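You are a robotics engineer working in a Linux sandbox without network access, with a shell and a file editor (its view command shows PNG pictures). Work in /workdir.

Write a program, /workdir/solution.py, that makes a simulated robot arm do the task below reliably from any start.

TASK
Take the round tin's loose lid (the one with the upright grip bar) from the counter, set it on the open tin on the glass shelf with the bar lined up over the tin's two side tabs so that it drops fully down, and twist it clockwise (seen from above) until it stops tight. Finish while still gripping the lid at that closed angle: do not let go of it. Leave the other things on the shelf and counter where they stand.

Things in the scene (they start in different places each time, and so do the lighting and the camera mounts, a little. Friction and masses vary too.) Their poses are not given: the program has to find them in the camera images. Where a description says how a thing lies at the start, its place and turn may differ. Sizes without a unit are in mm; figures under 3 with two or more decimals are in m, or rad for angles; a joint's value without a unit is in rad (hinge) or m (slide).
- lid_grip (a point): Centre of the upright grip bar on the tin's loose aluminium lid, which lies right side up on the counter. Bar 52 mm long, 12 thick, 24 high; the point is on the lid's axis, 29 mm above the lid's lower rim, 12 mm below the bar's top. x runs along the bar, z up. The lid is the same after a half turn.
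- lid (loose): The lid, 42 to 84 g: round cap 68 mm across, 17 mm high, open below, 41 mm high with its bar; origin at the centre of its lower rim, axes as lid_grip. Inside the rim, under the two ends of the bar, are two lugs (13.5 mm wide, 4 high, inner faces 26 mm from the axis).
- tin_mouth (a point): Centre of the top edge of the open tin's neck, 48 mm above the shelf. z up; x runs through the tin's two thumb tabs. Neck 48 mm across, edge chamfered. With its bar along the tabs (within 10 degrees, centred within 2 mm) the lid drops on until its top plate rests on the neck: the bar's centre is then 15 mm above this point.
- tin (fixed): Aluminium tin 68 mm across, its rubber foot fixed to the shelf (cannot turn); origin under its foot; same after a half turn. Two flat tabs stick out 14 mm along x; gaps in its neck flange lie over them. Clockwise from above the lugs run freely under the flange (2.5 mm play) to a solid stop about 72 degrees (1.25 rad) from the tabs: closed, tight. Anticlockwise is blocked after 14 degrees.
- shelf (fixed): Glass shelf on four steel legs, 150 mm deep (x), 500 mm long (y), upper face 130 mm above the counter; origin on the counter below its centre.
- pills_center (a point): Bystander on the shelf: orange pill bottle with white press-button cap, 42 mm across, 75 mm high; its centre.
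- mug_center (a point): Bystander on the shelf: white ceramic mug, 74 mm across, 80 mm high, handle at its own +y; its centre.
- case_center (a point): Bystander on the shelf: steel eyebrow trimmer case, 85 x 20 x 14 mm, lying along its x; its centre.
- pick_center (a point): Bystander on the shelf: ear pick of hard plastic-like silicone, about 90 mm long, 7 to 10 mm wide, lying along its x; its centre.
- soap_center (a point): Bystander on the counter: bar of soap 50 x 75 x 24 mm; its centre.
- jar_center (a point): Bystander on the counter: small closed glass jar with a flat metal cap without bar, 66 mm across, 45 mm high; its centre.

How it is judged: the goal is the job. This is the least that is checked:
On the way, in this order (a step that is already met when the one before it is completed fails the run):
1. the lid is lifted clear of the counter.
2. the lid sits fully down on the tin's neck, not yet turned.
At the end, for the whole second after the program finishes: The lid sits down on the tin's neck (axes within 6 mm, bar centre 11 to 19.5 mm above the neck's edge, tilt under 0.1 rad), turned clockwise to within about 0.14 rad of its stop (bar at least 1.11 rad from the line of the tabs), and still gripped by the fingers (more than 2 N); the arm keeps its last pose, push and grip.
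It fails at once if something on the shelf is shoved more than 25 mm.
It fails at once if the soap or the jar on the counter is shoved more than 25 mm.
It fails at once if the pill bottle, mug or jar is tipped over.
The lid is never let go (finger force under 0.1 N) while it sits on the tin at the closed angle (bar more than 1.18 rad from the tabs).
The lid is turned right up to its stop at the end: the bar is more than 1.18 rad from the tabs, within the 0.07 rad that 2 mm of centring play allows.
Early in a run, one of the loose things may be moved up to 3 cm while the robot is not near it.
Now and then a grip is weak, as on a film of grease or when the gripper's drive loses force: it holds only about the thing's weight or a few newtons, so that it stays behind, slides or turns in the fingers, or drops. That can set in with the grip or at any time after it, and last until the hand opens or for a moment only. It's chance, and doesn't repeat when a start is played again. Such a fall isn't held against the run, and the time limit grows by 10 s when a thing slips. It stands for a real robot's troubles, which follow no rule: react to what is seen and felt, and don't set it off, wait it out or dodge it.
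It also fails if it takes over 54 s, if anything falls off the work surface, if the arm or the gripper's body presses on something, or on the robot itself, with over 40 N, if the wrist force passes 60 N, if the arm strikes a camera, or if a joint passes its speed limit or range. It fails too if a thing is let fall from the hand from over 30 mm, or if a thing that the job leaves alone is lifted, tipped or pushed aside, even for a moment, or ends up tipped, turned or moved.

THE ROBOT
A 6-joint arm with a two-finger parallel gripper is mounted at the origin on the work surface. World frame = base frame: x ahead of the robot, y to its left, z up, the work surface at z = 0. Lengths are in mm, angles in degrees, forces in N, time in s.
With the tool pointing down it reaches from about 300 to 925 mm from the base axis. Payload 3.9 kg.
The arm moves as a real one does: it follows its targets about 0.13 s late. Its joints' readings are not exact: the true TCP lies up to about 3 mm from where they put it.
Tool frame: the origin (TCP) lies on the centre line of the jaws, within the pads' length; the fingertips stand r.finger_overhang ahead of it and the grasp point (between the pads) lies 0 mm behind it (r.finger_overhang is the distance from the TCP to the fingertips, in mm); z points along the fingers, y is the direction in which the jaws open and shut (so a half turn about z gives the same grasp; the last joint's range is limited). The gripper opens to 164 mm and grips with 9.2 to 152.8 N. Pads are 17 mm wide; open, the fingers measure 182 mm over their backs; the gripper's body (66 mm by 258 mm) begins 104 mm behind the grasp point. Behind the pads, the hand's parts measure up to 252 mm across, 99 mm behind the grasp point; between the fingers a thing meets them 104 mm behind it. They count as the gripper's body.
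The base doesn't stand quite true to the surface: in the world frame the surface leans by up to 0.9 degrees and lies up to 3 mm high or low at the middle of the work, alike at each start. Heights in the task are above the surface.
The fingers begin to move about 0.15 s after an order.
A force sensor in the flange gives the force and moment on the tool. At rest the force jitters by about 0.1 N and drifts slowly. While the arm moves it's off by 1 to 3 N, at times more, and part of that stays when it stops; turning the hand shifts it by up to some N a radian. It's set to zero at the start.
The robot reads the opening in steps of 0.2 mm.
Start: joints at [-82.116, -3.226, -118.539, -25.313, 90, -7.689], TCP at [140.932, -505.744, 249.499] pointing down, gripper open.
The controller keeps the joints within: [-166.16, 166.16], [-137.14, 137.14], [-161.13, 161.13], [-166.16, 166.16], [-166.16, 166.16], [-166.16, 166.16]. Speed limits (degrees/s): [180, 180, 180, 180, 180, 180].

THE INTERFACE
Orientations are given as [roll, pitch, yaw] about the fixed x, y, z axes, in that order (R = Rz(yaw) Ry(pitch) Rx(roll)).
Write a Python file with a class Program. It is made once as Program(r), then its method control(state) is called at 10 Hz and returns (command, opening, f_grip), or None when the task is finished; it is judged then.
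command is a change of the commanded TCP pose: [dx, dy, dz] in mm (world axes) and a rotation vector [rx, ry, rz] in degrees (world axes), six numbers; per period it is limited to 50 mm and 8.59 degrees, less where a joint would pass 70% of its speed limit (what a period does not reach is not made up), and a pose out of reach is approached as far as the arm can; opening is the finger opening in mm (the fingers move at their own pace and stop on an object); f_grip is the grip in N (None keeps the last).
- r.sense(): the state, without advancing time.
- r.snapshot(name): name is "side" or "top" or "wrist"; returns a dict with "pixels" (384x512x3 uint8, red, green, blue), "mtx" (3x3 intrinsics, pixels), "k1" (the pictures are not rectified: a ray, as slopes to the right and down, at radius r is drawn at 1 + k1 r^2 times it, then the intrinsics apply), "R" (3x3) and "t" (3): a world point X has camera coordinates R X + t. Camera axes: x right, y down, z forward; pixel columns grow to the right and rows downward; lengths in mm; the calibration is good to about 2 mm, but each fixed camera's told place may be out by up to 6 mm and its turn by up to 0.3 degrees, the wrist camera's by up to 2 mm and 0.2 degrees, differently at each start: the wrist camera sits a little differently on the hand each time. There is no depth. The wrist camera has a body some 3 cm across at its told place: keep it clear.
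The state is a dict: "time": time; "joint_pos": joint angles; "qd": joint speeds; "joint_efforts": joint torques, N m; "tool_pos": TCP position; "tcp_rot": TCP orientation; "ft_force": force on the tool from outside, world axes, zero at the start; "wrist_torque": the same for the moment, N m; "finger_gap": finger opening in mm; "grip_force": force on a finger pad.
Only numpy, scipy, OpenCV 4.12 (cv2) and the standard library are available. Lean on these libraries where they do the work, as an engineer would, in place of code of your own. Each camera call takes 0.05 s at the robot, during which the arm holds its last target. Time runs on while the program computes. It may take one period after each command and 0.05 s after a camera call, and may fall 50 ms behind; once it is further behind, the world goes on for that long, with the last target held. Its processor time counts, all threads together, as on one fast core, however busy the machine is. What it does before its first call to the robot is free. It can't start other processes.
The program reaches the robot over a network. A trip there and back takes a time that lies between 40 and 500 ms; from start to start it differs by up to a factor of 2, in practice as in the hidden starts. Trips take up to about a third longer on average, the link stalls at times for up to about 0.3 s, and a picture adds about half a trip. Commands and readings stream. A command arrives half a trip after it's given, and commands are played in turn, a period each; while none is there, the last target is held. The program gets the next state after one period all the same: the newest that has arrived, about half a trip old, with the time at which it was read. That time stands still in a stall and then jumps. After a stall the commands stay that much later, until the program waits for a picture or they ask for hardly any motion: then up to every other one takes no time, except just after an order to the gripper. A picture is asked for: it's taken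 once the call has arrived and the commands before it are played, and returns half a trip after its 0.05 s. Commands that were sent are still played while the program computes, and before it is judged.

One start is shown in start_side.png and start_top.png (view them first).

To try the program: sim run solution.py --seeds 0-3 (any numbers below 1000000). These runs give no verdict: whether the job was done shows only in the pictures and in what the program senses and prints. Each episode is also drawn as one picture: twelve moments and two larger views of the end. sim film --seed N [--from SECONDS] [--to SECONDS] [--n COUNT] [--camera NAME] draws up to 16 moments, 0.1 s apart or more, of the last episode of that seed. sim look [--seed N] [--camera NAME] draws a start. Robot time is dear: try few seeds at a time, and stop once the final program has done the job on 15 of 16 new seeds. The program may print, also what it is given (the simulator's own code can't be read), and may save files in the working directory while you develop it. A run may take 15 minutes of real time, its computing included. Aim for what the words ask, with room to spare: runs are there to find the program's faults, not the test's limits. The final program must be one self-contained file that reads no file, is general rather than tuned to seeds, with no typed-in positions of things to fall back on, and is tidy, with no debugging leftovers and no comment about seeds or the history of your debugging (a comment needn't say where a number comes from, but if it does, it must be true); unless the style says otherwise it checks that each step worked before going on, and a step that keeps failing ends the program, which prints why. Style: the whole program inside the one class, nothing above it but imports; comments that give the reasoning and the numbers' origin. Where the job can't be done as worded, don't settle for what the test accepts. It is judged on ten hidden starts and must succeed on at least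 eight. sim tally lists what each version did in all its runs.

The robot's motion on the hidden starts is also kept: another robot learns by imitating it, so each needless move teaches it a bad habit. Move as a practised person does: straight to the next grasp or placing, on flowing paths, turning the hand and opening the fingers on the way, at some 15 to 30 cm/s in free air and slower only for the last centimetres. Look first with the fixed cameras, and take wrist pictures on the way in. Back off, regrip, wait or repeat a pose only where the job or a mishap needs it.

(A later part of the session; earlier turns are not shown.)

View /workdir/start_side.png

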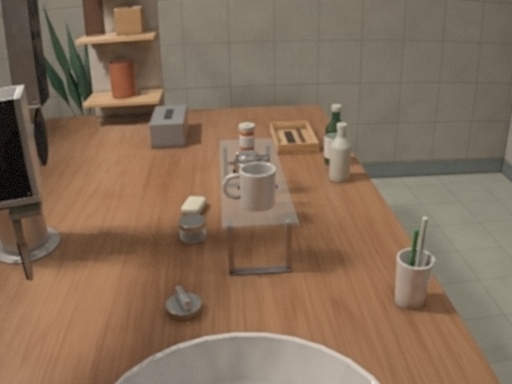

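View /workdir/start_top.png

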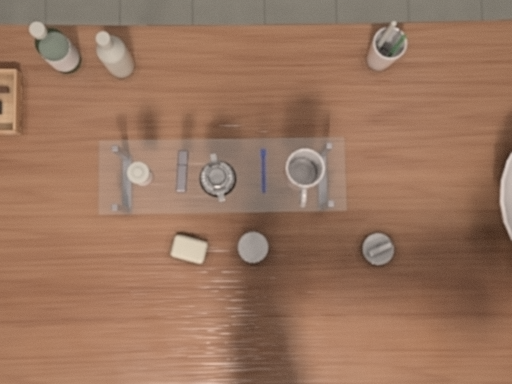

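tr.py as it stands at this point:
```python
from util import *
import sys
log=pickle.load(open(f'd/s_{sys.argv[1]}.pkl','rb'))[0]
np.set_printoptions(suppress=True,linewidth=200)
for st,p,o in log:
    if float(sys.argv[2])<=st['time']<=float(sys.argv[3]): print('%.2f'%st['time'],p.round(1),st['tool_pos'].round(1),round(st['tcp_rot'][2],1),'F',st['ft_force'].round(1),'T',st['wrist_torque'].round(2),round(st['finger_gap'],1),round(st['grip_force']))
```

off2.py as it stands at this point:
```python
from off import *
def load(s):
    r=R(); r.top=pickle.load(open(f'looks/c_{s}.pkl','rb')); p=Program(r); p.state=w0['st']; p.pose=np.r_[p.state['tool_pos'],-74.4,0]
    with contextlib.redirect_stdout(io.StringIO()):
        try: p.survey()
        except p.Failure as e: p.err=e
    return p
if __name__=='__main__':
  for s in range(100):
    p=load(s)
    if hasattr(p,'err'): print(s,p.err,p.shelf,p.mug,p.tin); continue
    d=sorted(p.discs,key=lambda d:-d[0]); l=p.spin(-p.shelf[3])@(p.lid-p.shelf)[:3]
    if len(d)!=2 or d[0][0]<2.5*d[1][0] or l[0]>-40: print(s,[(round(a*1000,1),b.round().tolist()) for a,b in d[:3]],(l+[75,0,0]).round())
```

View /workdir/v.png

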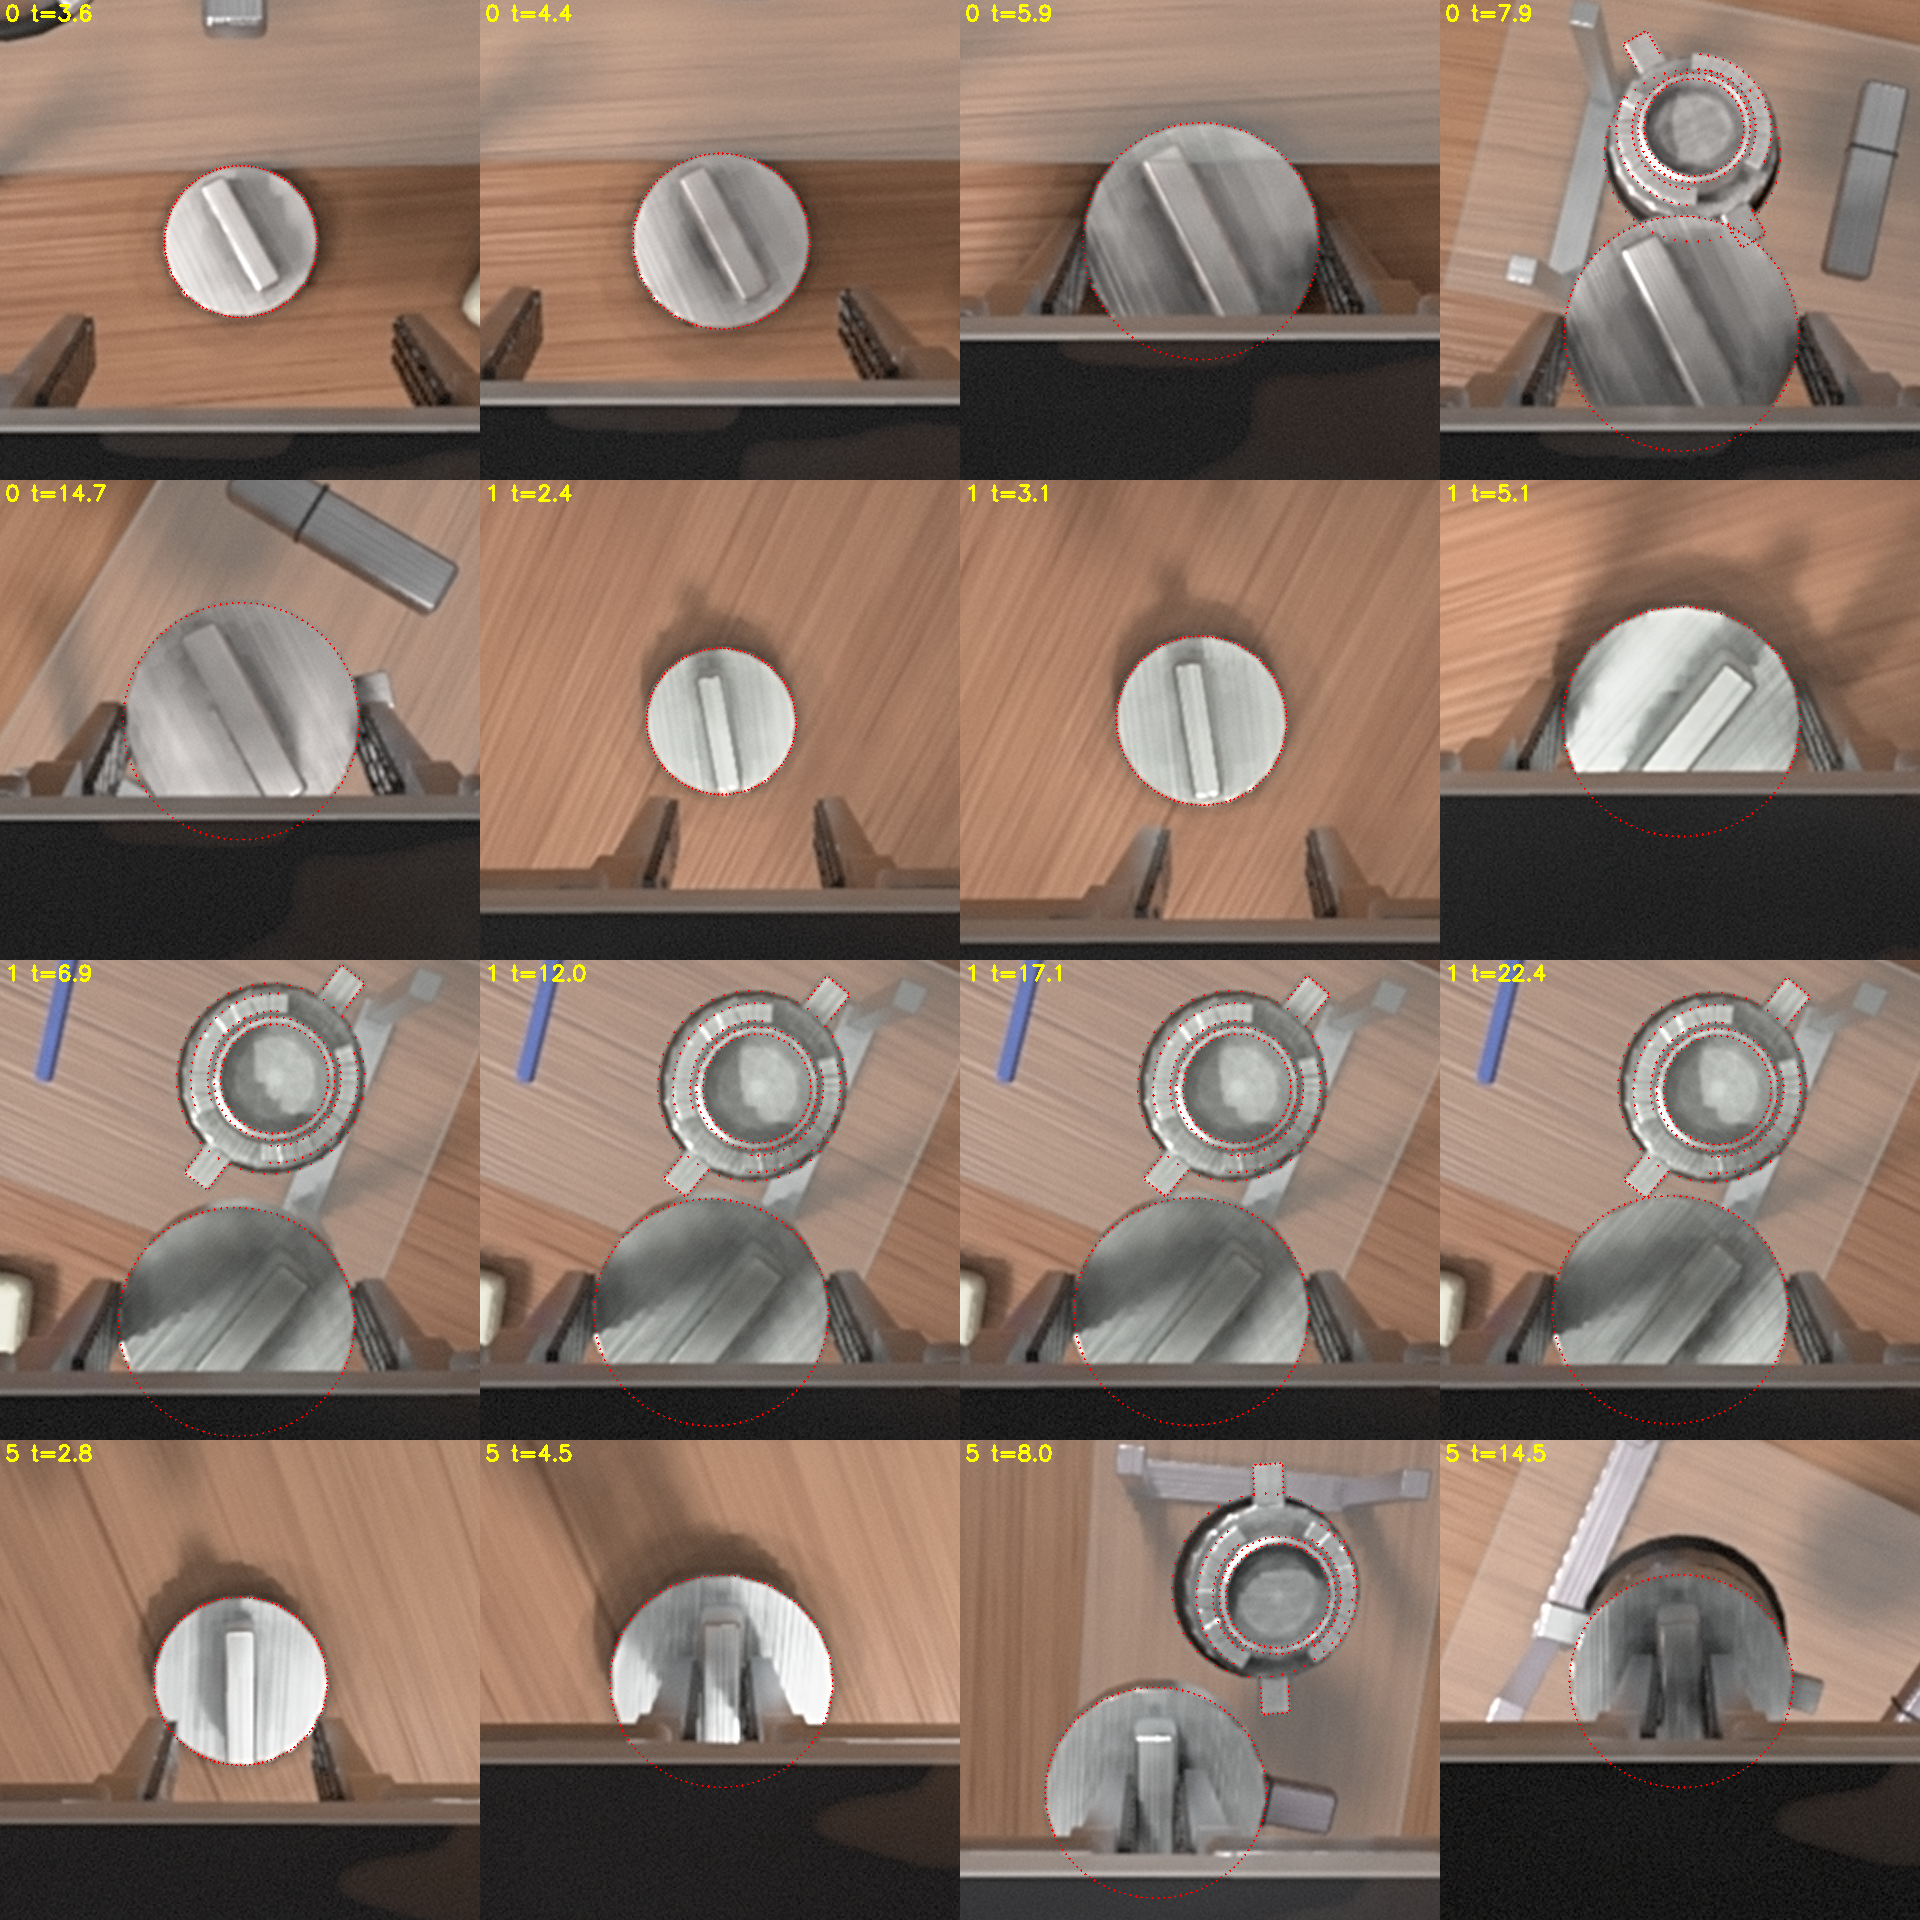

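```bash
cd /workdir; python3 tr.py 5 9.2 15; python3 tr.py 0 10.5 15;python3 tr.py 1 8.6 11.2; cat > yw.py <<'E'
from off2 import *
from scipy.ndimage import gaussian_filter1d
np.set_printoptions(suppress=True,linewidth=200,precision=1)
p=load(1)
for s in sys.argv[1:]:
    log,shots,fits=pickle.load(open(f'd/s_{s}.pkl','rb'))
    for j,R_,t,m,p0,(q,sc) in fits:
        if len(m)!=120: continue
        sh=shots[j]; p.state=min(log,key=lambda l:abs(l[0]['time']-sh['time']))[0]; p.r.snapshot=lambda n:sh; S=dict(p.picture('wrist'),R=R_,t=t)
        Y=np.arange(-90,90,1.); prof=np.array([p.steps(S,p.grain_model,q[:3],y)[0].reshape(-1,15) for y in Y]); o=[]
        for P in (prof.mean(2), prof.mean(2)-gaussian_filter1d(prof.mean(2),2,axis=1), np.clip(prof,-.08,.08).mean(2),np.diff(np.clip(prof,-.1,.1).mean(2),axis=1)):
            e=(P**2).sum(1); i=e.argmax(); far=abs((Y-Y[i]+90)%180-90)>10; o.append(f'{Y[i]:5.0f} {e[i]/e[far].max():4.1f}')
        print(s,round(sh['time'],1),' | '.join(o))
E
python3 yw.py 0 1 5
```

```text
9.23 [665.1 208.5 214.8  96.5   0. ] [661.9 203.6 226.5] 96.3 F [ 1.7 -6.4 -0.3] T [-0.34 -0.12  0.26] 11.7 40
9.28 [665.1 208.5 214.8  96.5   0. ] [662.9 205.3 224. ] 96.4 F [ 1.6 -6.4 -0.2] T [-0.34 -0.1   0.25] 11.7 40
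9.43 [665.1 208.5 213.8  96.5   0. ] [665.4 207.9 219.2] 96.5 F [ 1.8 -6.3 -0.2] T [-0.35 -0.12  0.24] 11.7 40
9.53 [665.1 208.5 212.8  96.5   0. ] [665.7 208.3 217. ] 96.5 F [ 1.6 -6.9 -0.3] T [-0.38 -0.1   0.25] 11.9 22
9.63 [665.1 208.5 211.8  96.5   0. ] [665.5 208.3 215.7] 96.5 F [ 1.9 -6.6  0.1] T [-0.38 -0.09  0.25] 11.9 22
9.73 [665.1 208.5 210.8  96.5   0. ] [665.4 208.4 214.9] 96.5 F [ 2.1 -6.5  0.4] T [-0.37 -0.11  0.26] 11.9 22
9.83 [665.1 208.5 209.8  96.5   0. ] [665.2 208.3 213.8] 96.5 F [ 1.7 -6.4  0.4] T [-0.36 -0.09  0.25] 11.9 22
9.93 [665.1 208.5 208.8  96.5   0. ] [665.2 208.4 212.7] 96.5 F [ 1.9 -6.6 -0.2] T [-0.38 -0.1   0.25] 11.9 22
10.03 [665.1 208.5 207.8  96.5   0. ] [665.1 208.3 211.7] 96.5 F [ 1.9 -6.7 -0.2] T [-0.38 -0.11  0.26] 11.9 22
10.13 [665.1 208.5 206.8  96.5   0. ] [665.1 208.4 210.6] 96.5 F [ 2.4 -6.2 -0.2] T [-0.36 -0.13  0.24] 11.9 22
10.23 [665.1 208.5 205.8  96.5   0. ] [665.1 208.4 209.6] 96.5 F [ 2.5 -6.5 -0.4] T [-0.37 -0.12  0.25] 11.9 22
10.33 [665.1 208.5 204.8  96.5   0. ] [665.1 208.4 208.6] 96.5 F [ 2.1 -6.6 -0.1] T [-0.38 -0.12  0.26] 11.9 22
10.43 [665.1 208.5 203.8  96.5   0. ] [665.1 208.3 207.6] 96.5 F [ 1.9 -6.1 -0.4] T [-0.35 -0.09  0.24] 11.9 22
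10.53 [665.1 208.5 202.8  96.5   0. ] [665.1 208.4 206.6] 96.5 F [ 2.  -5.9 -0.4] T [-0.33 -0.1   0.24] 11.9 22
10.63 [665.1 208.5 201.8  96.5   0. ] [665.1 208.4 205.6] 96.5 F [ 1.9 -6.4 -0.1] T [-0.37 -0.11  0.24] 11.9 22
10.72 [665.1 208.5 200.8  96.5   0. ] [665.1 208.4 204.6] 96.5 F [ 2.2 -6.7  0. ] T [-0.4  -0.11  0.26] 11.9 22
10.83 [665.1 208.5 199.8  96.5   0. ] [665.1 208.4 203.5] 96.5 F [ 1.8 -6.4  0.3] T [-0.38 -0.08  0.24] 11.9 10
10.93 [665.1 208.5 198.8  96.5   0. ] [665.1 208.3 202.6] 96.5 F [ 1.2 -6.6  0.3] T [-0.38 -0.07  0.25] 11.9 10
11.03 [665.1 208.5 197.8  96.5   0. ] [665.1 208.4 201.6] 96.5 F [ 1.7 -6.3  0.2] T [-0.39 -0.09  0.25] 11.9 10
11.13 [665.1 208.5 196.8  96.5   0. ] [665.1 208.4 200.6] 96.5 F [ 1.9 -6.4 -0. ] T [-0.37 -0.09  0.25] 11.9 10
11.23 [665.1 208.5 195.8  96.5   0. ] [665.1 208.3 199.6] 96.5 F [ 2.3 -6.7 -0.2] T [-0.39 -0.12  0.25] 11.9 10
11.32 [665.1 208.5 195.8  95.    0. ] [665.3 208.4 199. ] 96.5 F [ 1.5 -6.7  4.4] T [-0.49  0.17  0.25] 11.9 10
11.43 [665.1 208.4 195.9  92.    0. ] [665.9 208.5 198.9] 96.5 F [-0.5 -7.1 10. ] T [-0.54  0.57  0.23] 11.9 10
11.52 [665.  208.3 196.   87.5   0. ] [666.2 208.6 198.8] 96.5 F [-7.4 -8.6 17.5] T [-1.04  2.53  0.24] 11.9 10
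11.62 [664.9 208.2 196.1  81.5   0. ] [666.3 208.7 198.8] 95.8 F [-10.   -9.2  21.5] T [-1.2   3.26  0.38] 11.9 22
11.73 [664.8 208.  196.3  75.    0. ] [666.3 208.8 198.8] 93.7 F [-8.6 -8.7 19.9] T [-1.    2.82  0.37] 11.9 22
11.82 [664.7 207.9 196.4  68.5   0. ] [666.4 208.7 198.8] 90.5 F [-5.5 -8.8 17.3] T [-1.02  1.84  0.35] 11.9 22
11.93 [664.7 207.8 196.5  62.    0. ] [666.5 208.5 198.8] 85.1 F [-2.4 -9.4 15.6] T [-1.15  1.08  0.35] 11.9 22
12.03 [664.6 207.6 196.6  55.5   0. ] [666.6 208.5 198.9] 79.1 F [ 1.1 -8.2 13.2] T [-0.82 -0.01  0.33] 11.9 22
12.12 [664.5 207.5 196.7  49.    0. ] [666.6 208.5 198.9] 73.3 F [ 1.6 -7.6 13.7] T [-0.82 -0.04  0.33] 11.9 22
12.22 [664.4 207.5 196.8  42.5   0. ] [666.6 208.5 198.9] 66.9 F [ 1.3 -7.4 14.6] T [-0.81 -0.03  0.31] 11.9 22
12.33 [664.3 207.4 196.9  37.7   0. ] [666.6 208.5 198.9] 59.8 F [-0.5 -7.1 15.2] T [-0.83  0.02  0.3 ] 11.9 22
12.43 [664.2 207.4 196.9  34.9   0. ] [666.4 208.5 198.8] 53.4 F [ 0.1 -7.5 13.8] T [-0.84 -0.02  0.3 ] 11.9 22
12.53 [664.2 207.3 197.   33.1   0. ] [666.3 208.5 198.9] 47.4 F [-0.4 -7.9 13.3] T [-0.85  0.07  0.31] 11.9 22
12.63 [664.2 207.3 197.1  32.1   0. ] [666.1 208.5 198.9] 41.3 F [-0.4 -7.3 13. ] T [-0.8   0.08  0.29] 11.9 22
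12.73 [664.2 207.3 197.2  31.4   0. ] [666.1 208.4 198.9] 37.3 F [-0.8 -6.3 12.1] T [-0.77  0.06  0.26] 11.9 22
12.83 [664.2 207.3 197.3  30.7   0. ] [666.  208.3 198.9] 34.7 F [-0.6 -6.6 11.9] T [-0.78  0.1   0.28] 11.9 22
12.93 [664.1 207.3 197.3  30.    0. ] [666.  208.3 198.9] 33.1 F [-0.4 -6.7 10.9] T [-0.76  0.05  0.25] 11.9 22
13.03 [664.1 207.3 197.4  29.3   0. ] [665.9 208.3 198.9] 32.0 F [-0.6 -6.9 10.7] T [-0.77  0.01  0.27] 11.9 22
13.13 [664.1 207.3 197.4  28.6   0. ] [665.9 208.3 199. ] 31.3 F [-0.8 -6.7 10. ] T [-0.77 -0.02  0.28] 11.9 22
13.23 [664.1 207.3 197.5  27.9   0. ] [665.8 208.2 199. ] 30.5 F [-0.5 -6.7  9.8] T [-0.82 -0.12  0.27] 11.9 22
13.32 [664.1 207.3 197.5  27.2   0. ] [665.8 208.2 198.9] 29.9 F [ 0.5 -6.9  9.4] T [-0.81 -0.2   0.26] 11.9 22
13.43 [664.1 207.3 197.6  26.5   0. ] [665.8 208.1 199. ] 29.2 F [ 0.1 -7.   9.3] T [-0.85 -0.2   0.27] 11.9 22
13.53 [664.1 207.3 197.6  25.8   0. ] [665.8 208.  198.9] 28.5 F [-0.3 -7.   9.1] T [-0.91 -0.19  0.29] 11.9 22
13.63 [664.1 207.3 197.7  25.1   0. ] [665.7 207.9 198.9] 27.7 F [-0.4 -7.7  9. ] T [-1.07 -0.13  0.32] 11.9 22
13.73 [664.  207.3 197.7  24.4   0. ] [665.7 207.7 199. ] 27.0 F [-0.4 -8.4  9.1] T [-1.27 -0.13  0.34] 11.9 22
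13.82 [664.  207.3 197.8  23.7   0. ] [665.7 207.4 198.9] 26.4 F [ 0.1 -8.1  8.5] T [-1.35 -0.19  0.36] 11.9 22
13.93 [664.  207.3 197.8  23.    0. ] [665.7 207.4 199. ] 25.7 F [ 0.3 -8.2  8.6] T [-1.37 -0.29  0.52] 11.9 22
14.03 [664.  207.3 197.8  23.    0. ] [665.7 207.3 199. ] 25.0 F [ 0.7 -8.6  8.1] T [-1.36 -0.44  0.65] 11.9 22
14.12 [664.  207.3 197.8  23.    0. ] [665.7 207.3 199. ] 24.3 F [ 0.7 -8.2  7.5] T [-1.34 -0.55  0.73] 11.9 23
14.23 [664.  207.3 197.8  23.    0. ] [665.6 207.3 198.9] 23.6 F [-0.1 -7.5  8.3] T [-1.18 -0.14  0.73] 12.2 23
14.32 [664.  207.3 197.8  23.    0. ] [665.5 207.3 199. ] 23.3 F [-0.3 -7.8  7.7] T [-1.17 -0.18  0.76] 12.2 23
14.43 [664.  207.3 197.8  23.    0. ] [665.6 207.3 199. ] 23.2 F [ 0.7 -6.6  7.2] T [-0.9  -0.36  0.68] 12.2 23
14.53 [664.  207.3 197.8  23.    0. ] [665.6 207.3 199. ] 23.1 F [-0.6 -7.5  8. ] T [-1.11 -0.11  0.87] 11.9 41
10.53 [560.8 214.5 188.9  11.5  20. ] [560.9 214.3 192.6] 11.5 F [-8.9 -5.6 -2.9] T [-0.36  1.19  0.04] 67.5 22
10.62 [560.8 214.5 187.9  11.5  20. ] [560.8 214.4 191.6] 11.5 F [-9.  -5.8 -2.5] T [-0.35  1.16  0.04] 67.5 22
10.72 [560.8 214.5 186.9  11.5  20. ] [560.8 214.3 190.6] 11.5 F [-9.1 -6.1 -2.6] T [-0.36  1.18  0.04] 67.9 10
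10.82 [560.8 214.5 185.9  11.5  20. ] [560.8 214.3 189.6] 11.5 F [-9.1 -6.1 -2.5] T [-0.34  1.17  0.04] 67.9 10
10.93 [560.8 214.5 184.9  11.5  20. ] [560.8 214.4 188.6] 11.5 F [-8.9 -5.9 -3.1] T [-0.37  1.18  0.04] 67.9 10
11.03 [560.8 214.5 183.9  11.5  20. ] [560.8 214.3 187.5] 11.5 F [-9.  -5.9 -2.9] T [-0.36  1.19  0.04] 67.9 10
11.12 [560.8 214.5 182.9  11.5  20. ] [560.8 214.3 186.6] 11.5 F [-9.2 -6.1 -3.1] T [-0.36  1.19  0.03] 67.9 10
11.23 [560.8 214.5 181.9  11.5  20. ] [560.8 214.4 185.5] 11.5 F [-9.4 -5.6 -2.6] T [-0.34  1.16  0.03] 67.9 10
11.33 [560.7 214.6 182.   10.   20. ] [561.3 214.5 185.4] 11.5 F [-10.8  -6.3   3.1] T [-0.3   0.9   0.04] 67.9 10
11.43 [560.6 214.9 182.    7.   20. ] [561.9 214.6 185.2] 11.5 F [-11.2  -6.    7.5] T [-0.26  0.7   0.04] 67.9 10
11.53 [560.4 215.3 182.1   2.5  20. ] [562.3 214.7 185.1] 11.5 F [-12.   -6.5  10.9] T [-0.24  0.54  0.04] 67.9 10
11.63 [560.3 215.8 182.2  -3.5  20. ] [562.4 214.8 185. ] 10.5 F [-11.8  -6.1  16.4] T [0.02 0.01 0.2 ] 67.5 22
11.72 [560.1 216.4 182.4 -10.   20. ] [562.3 214.7 185.1] 8.4 F [-10.7  -6.   14.2] T [-0.1   0.11  0.15] 67.5 22
11.83 [560.1 217.  182.5 -16.5  20. ] [562.2 214.9 185. ] 4.3 F [-10.7  -5.6  13.3] T [-0.16  0.04  0.11] 67.5 22
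11.92 [560.1 217.6 182.6 -23.   20. ] [562.2 215.2 185. ] 0.0 F [-9.1 -4.7 15.2] T [-0.18 -0.19  0.09] 67.5 22
12.03 [560.2 218.2 182.7 -29.5  20. ] [562.2 215.8 184.9] -7.0 F [-11.4  -3.9  17.1] T [-0.26  0.06  0.1 ] 67.5 22
12.12 [560.4 218.8 182.9 -36.   20. ] [562.2 216.3 184.9] -12.4 F [-8.8 -2.8 16.4] T [-0.28 -0.25  0.09] 67.5 22
12.22 [560.6 219.4 183.  -42.5  20. ] [562.3 216.8 184.9] -19.4 F [-8.4 -1.9 16.2] T [-0.39 -0.26  0.07] 67.5 22
12.33 [560.8 219.8 183.1 -47.3  20. ] [562.4 217.3 184.8] -26.4 F [-6.3 -1.4 15.5] T [-0.48 -0.38  0.06] 67.5 22
12.43 [561.  220.  183.2 -50.1  20. ] [562.6 217.8 184.9] -32.9 F [-5.8 -1.  14.5] T [-0.55 -0.32  0.06] 67.5 22
12.53 [561.  220.2 183.3 -51.9  20. ] [562.7 218.3 184.9] -39.3 F [-3.7 -0.1 12. ] T [-0.54 -0.38  0.06] 67.5 22
12.63 [561.1 220.3 183.4 -52.9  20. ] [562.5 218.7 184.9] -44.7 F [-3.3 -1.   9.1] T [-0.38 -0.18  0.04] 67.5 22
12.72 [561.2 220.3 183.5 -53.6  20. ] [562.4 218.9 184.9] -48.2 F [-2.4 -1.2  8. ] T [-0.36 -0.14  0.03] 67.5 22
12.83 [561.2 220.4 183.5 -54.3  20. ] [562.4 219.1 184.9] -50.8 F [-2.1 -1.2  7.7] T [-0.24 -0.07  0.05] 67.5 22
12.93 [561.3 220.4 183.6 -55.   20. ] [562.4 219.2 184.9] -52.3 F [-2.2 -1.   7.1] T [-0.16 -0.05  0.06] 67.5 22
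13.03 [561.3 220.5 183.6 -55.7  20. ] [562.4 219.4 184.9] -53.2 F [-1.9 -1.3  6.9] T [-0.13 -0.03  0.07] 67.5 22
13.12 [561.4 220.6 183.7 -56.4  20. ] [562.3 219.4 184.9] -54.0 F [-2.  -0.7  7.1] T [-0.09 -0.01  0.08] 67.5 22
13.22 [561.4 220.6 183.8 -57.1  20. ] [562.4 219.5 184.9] -54.7 F [-2.1 -1.1  6.7] T [-0.05  0.    0.08] 67.5 22
13.33 [561.5 220.7 183.8 -57.8  20. ] [562.3 219.6 184.9] -55.4 F [-2.5 -0.8  6.3] T [-0.04  0.04  0.07] 67.5 22
13.43 [561.6 220.8 183.9 -58.5  20. ] [562.4 219.7 184.9] -56.1 F [-1.9 -0.1  5.9] T [ 0.08 -0.13  0.16] 67.5 22
13.52 [561.7 220.9 183.9 -59.2  20. ] [562.5 219.8 184.9] -56.7 F [0.2 0.7 4.7] T [ 0.35 -0.5   0.39] 67.5 22
13.63 [561.8 221.  183.9 -59.9  20. ] [562.6 220.  184.9] -57.5 F [3.5 0.8 2. ] T [ 0.77 -1.16  0.73] 67.5 22
13.72 [562.  221.1 183.9 -60.6  20. ] [562.7 220.2 185. ] -58.2 F [5.2 1.9 0.6] T [ 1.18 -1.61  0.98] 67.5 22
13.82 [562.3 221.3 183.9 -61.3  20. ] [562.9 220.6 185.1] -58.9 F [ 7.1  3.  -0.5] T [ 1.53 -1.99  1.21] 67.5 22
13.93 [562.6 221.4 183.9 -62.   20. ] [563.1 220.9 185.1] -59.6 F [ 8.1  3.9 -1.2] T [ 1.81 -2.27  1.41] 67.5 22
14.03 [562.8 221.6 183.9 -62.7  20. ] [563.3 221.  185.1] -60.3 F [ 7.4  3.9 -0.7] T [ 1.68 -2.12  1.64] 67.5 22
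14.13 [563.  221.7 183.9 -63.4  20. ] [563.4 221.1 185.1] -60.9 F [5.6 2.9 0.6] T [ 1.35 -1.62  1.83] 67.5 22
14.23 [563.  221.7 183.9 -63.4  20. ] [563.5 221.2 185.1] -61.5 F [2.9 1.8 2.9] T [ 0.92 -1.06  1.94] 67.5 22
14.33 [563.  221.7 183.9 -63.4  20. ] [563.6 221.4 185. ] -62.2 F [0.1 2.  4.6] T [ 0.79 -0.34  1.8 ] 67.5 22
14.43 [563.  221.7 183.9 -63.4  20. ] [563.6 221.7 184.9] -62.8 F [-1.6  1.8  5.6] T [0.74 0.1  1.7 ] 67.5 22
14.52 [563.  221.7 183.9 -63.4  20. ] [563.7 221.7 184.9] -63.0 F [-2.   1.2  5.9] T [0.52 0.15 1.79] 67.5 22
14.62 [563.  221.7 183.9 -63.4  20. ] [563.6 221.8 184.8] -63.2 F [-2.2  1.6  5.4] T [0.74 0.22 1.64] 67.5 22
14.73 [563.  221.7 183.9 -63.4  20. ] [563.6 221.8 184.8] -63.2 F [-1.9  1.7  5.7] T [0.69 0.22 1.76] 67.3 40
8.68 [ 666.3 -123.2  196.    46.8    4. ] [ 666.7 -123.4  199.7] 46.8 F [-1.7  9.4  0.1] T [-0.07  0.11  0.15] 68.6 22
8.78 [ 666.3 -123.2  195.    46.8    4. ] [ 666.5 -123.4  198.5] 46.8 F [-1.5  9.7 -0.2] T [-0.05  0.12  0.15] 68.6 22
8.87 [ 666.3 -123.2  194.    46.8    4. ] [ 666.5 -123.4  197.5] 46.8 F [-1.8  9.6  0.6] T [-0.05  0.1   0.16] 68.6 22
8.97 [ 666.3 -123.2  193.    46.8    4. ] [ 666.4 -123.3  196.3] 46.8 F [-1.9  9.7 -0.1] T [-0.06  0.11  0.15] 68.6 22
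9.07 [ 666.3 -123.2  192.    46.8    4. ] [ 666.4 -123.3  195.3] 46.8 F [-1.5  9.2  0. ] T [-0.06  0.11  0.14] 68.6 22
9.17 [ 666.  -123.   192.    46.8    4. ] [ 666.8 -123.4  194.9] 46.9 F [-2.2  9.2  5.3] T [0.06 0.25 0.16] 68.6 22
9.28 [ 665.8 -123.4  192.    46.8    4. ] [ 667.3 -123.5  194.7] 46.9 F [-3.  10.2  9.8] T [0.17 0.43 0.16] 68.6 22
9.38 [ 665.4 -123.5  192.    46.8    4. ] [ 667.6 -123.6  194.6] 46.9 F [-3.5  9.7 12.2] T [0.23 0.53 0.16] 68.6 22
9.47 [ 665.2 -123.8  192.    46.8    4. ] [ 667.6 -123.6  194.5] 46.9 F [-3.1 10.3 13.5] T [0.24 0.48 0.16] 68.6 22
9.57 [ 665.  -124.1  192.    46.8    4. ] [ 667.7 -123.6  194.5] 46.9 F [-3.  10.2 15.2] T [0.23 0.37 0.15] 68.6 22
9.68 [ 664.7 -124.5  192.3   46.8    4. ] [ 667.6 -123.5  194.3] 46.9 F [-1.7 10.1 15.4] T [0.15 0.07 0.16] 68.6 22
9.77 [ 664.5 -124.8  192.3   46.8    4. ] [ 667.6 -123.5  194.4] 46.9 F [-0.3  9.6 14.9] T [ 0.06 -0.32  0.13] 68.6 22
9.88 [ 664.4 -125.2  192.3   46.8    4. ] [ 667.5 -123.6  194.5] 47.0 F [ 0.5 10.2 13.7] T [ 0.19 -0.62  0.12] 68.6 22
9.97 [ 664.2 -125.5  192.3   46.8    4. ] [ 667.4 -123.6  194.6] 47.0 F [ 0.2 10.5 12.8] T [ 0.35 -0.53  0.14] 68.6 22
10.07 [ 663.9 -125.8  192.3   46.8    4. ] [ 667.2 -123.7  194.7] 47.0 F [ 0.3 11.1 13.4] T [ 0.54 -0.47  0.13] 68.6 22
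10.18 [ 663.6 -126.1  192.3   46.8    4. ] [ 667.1 -123.9  194.7] 47.0 F [-0.1 11.6 13.9] T [ 0.65 -0.37  0.14] 68.6 22
10.28 [ 663.3 -126.3  192.3   46.8    4. ] [ 666.9 -124.3  194.7] 47.0 F [ 0.3 11.3 13.4] T [ 0.61 -0.44  0.15] 68.6 22
10.37 [ 663.  -126.5  192.3   46.8    4. ] [ 666.6 -124.6  194.7] 47.0 F [ 0.4 11.2 13.7] T [ 0.57 -0.49  0.15] 68.6 22
10.47 [ 662.6 -126.7  192.3   46.8    4. ] [ 666.3 -124.8  194.7] 47.0 F [ 0.9 11.6 14. ] T [ 0.63 -0.53  0.14] 68.6 22
10.57 [ 662.3 -127.   192.3   46.8    4. ] [ 666.  -125.   194.7] 47.0 F [ 0.8 11.8 14.2] T [ 0.65 -0.57  0.14] 68.6 22
10.68 [ 662.3 -127.   194.5   46.8    4. ] [ 665.7 -125.2  194.7] 47.0 F [ 1.  11.8 14.1] T [ 0.69 -0.59  0.14] 68.6 22
10.78 [ 662.4 -126.9  199.    46.8    4. ] [ 665.4 -125.3  194.7] 47.0 F [-3.2 12.7 16.3] T [1.03 0.6  0.2 ] 68.1 40
10.88 [ 662.2 -126.8  206.1   46.7    4. ] [ 665.1 -125.3  194.9] 47.0 F [ 1.7 11.7  9.6] T [ 0.58 -0.61  0.14] 68.1 40
10.97 [ 660.3 -126.7  215.5   45.8    4. ] [ 663.5 -125.5  195. ] 47.0 F [-0.1  9.6  4. ] T [-0.01 -0.07  0.13] 68.1 40
11.06 [ 653.8 -127.6  224.2   43.3    4. ] [ 661.9 -125.3  196.4] 46.9 F [-1.1 10.1 -1.4] T [-0.01  0.03  0.15] 68.1 40
11.17 [ 644.6 -129.2  230.    40.     4. ] [ 661.4 -125.8  203.5] 46.7 F [-0.8  9.2 -0.8] T [-0.08  0.09  0.15] 68.1 40
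0 3.6    24  2.8 |    24 14.2 |    24  1.9 |    24 10.2
0 4.4    24  2.8 |    24 14.8 |    24  1.9 |    24 10.4
0 5.9    27  2.8 |    27 11.5 |    27  2.1 |    27  8.6
0 7.9    27  3.2 |    27 11.2 |    28  2.3 |    27  8.5
0 14.7    29  2.0 |    29  8.4 |    29  1.6 |    29  5.9
1 2.4   -55  3.6 |   -55 14.2 |   -56  2.4 |   -56  9.3
1 3.1   -55  5.6 |   -55 24.2 |   -55  3.5 |   -55 18.5
1 5.1   -38  2.1 |   -38  7.0 |   -39  1.9 |   -39  7.9
1 6.9   -60  1.5 |   -38  5.8 |   -61  1.2 |   -38  5.7
1 12.0   -59  1.6 |   -38  5.0 |   -60  1.4 |   -38  5.0
1 17.1   -60  1.3 |   -38  5.2 |   -61  1.2 |   -39  5.0
1 22.4   -59  1.1 |   -38  4.7 |   -61  1.3 |   -37  4.2
5 2.8    68  2.5 |    68 19.6 |    67  1.9 |    67 10.6
5 4.5     0  1.8 |    -1  4.5 |     0  1.5 |    -1  4.7
5 8.0     1  1.8 |    -2  2.6 |     1  1.5 |    -1  3.2
5 14.5     1  1.6 |     3  3.1 |     1  1.3 |     4  3.2
```

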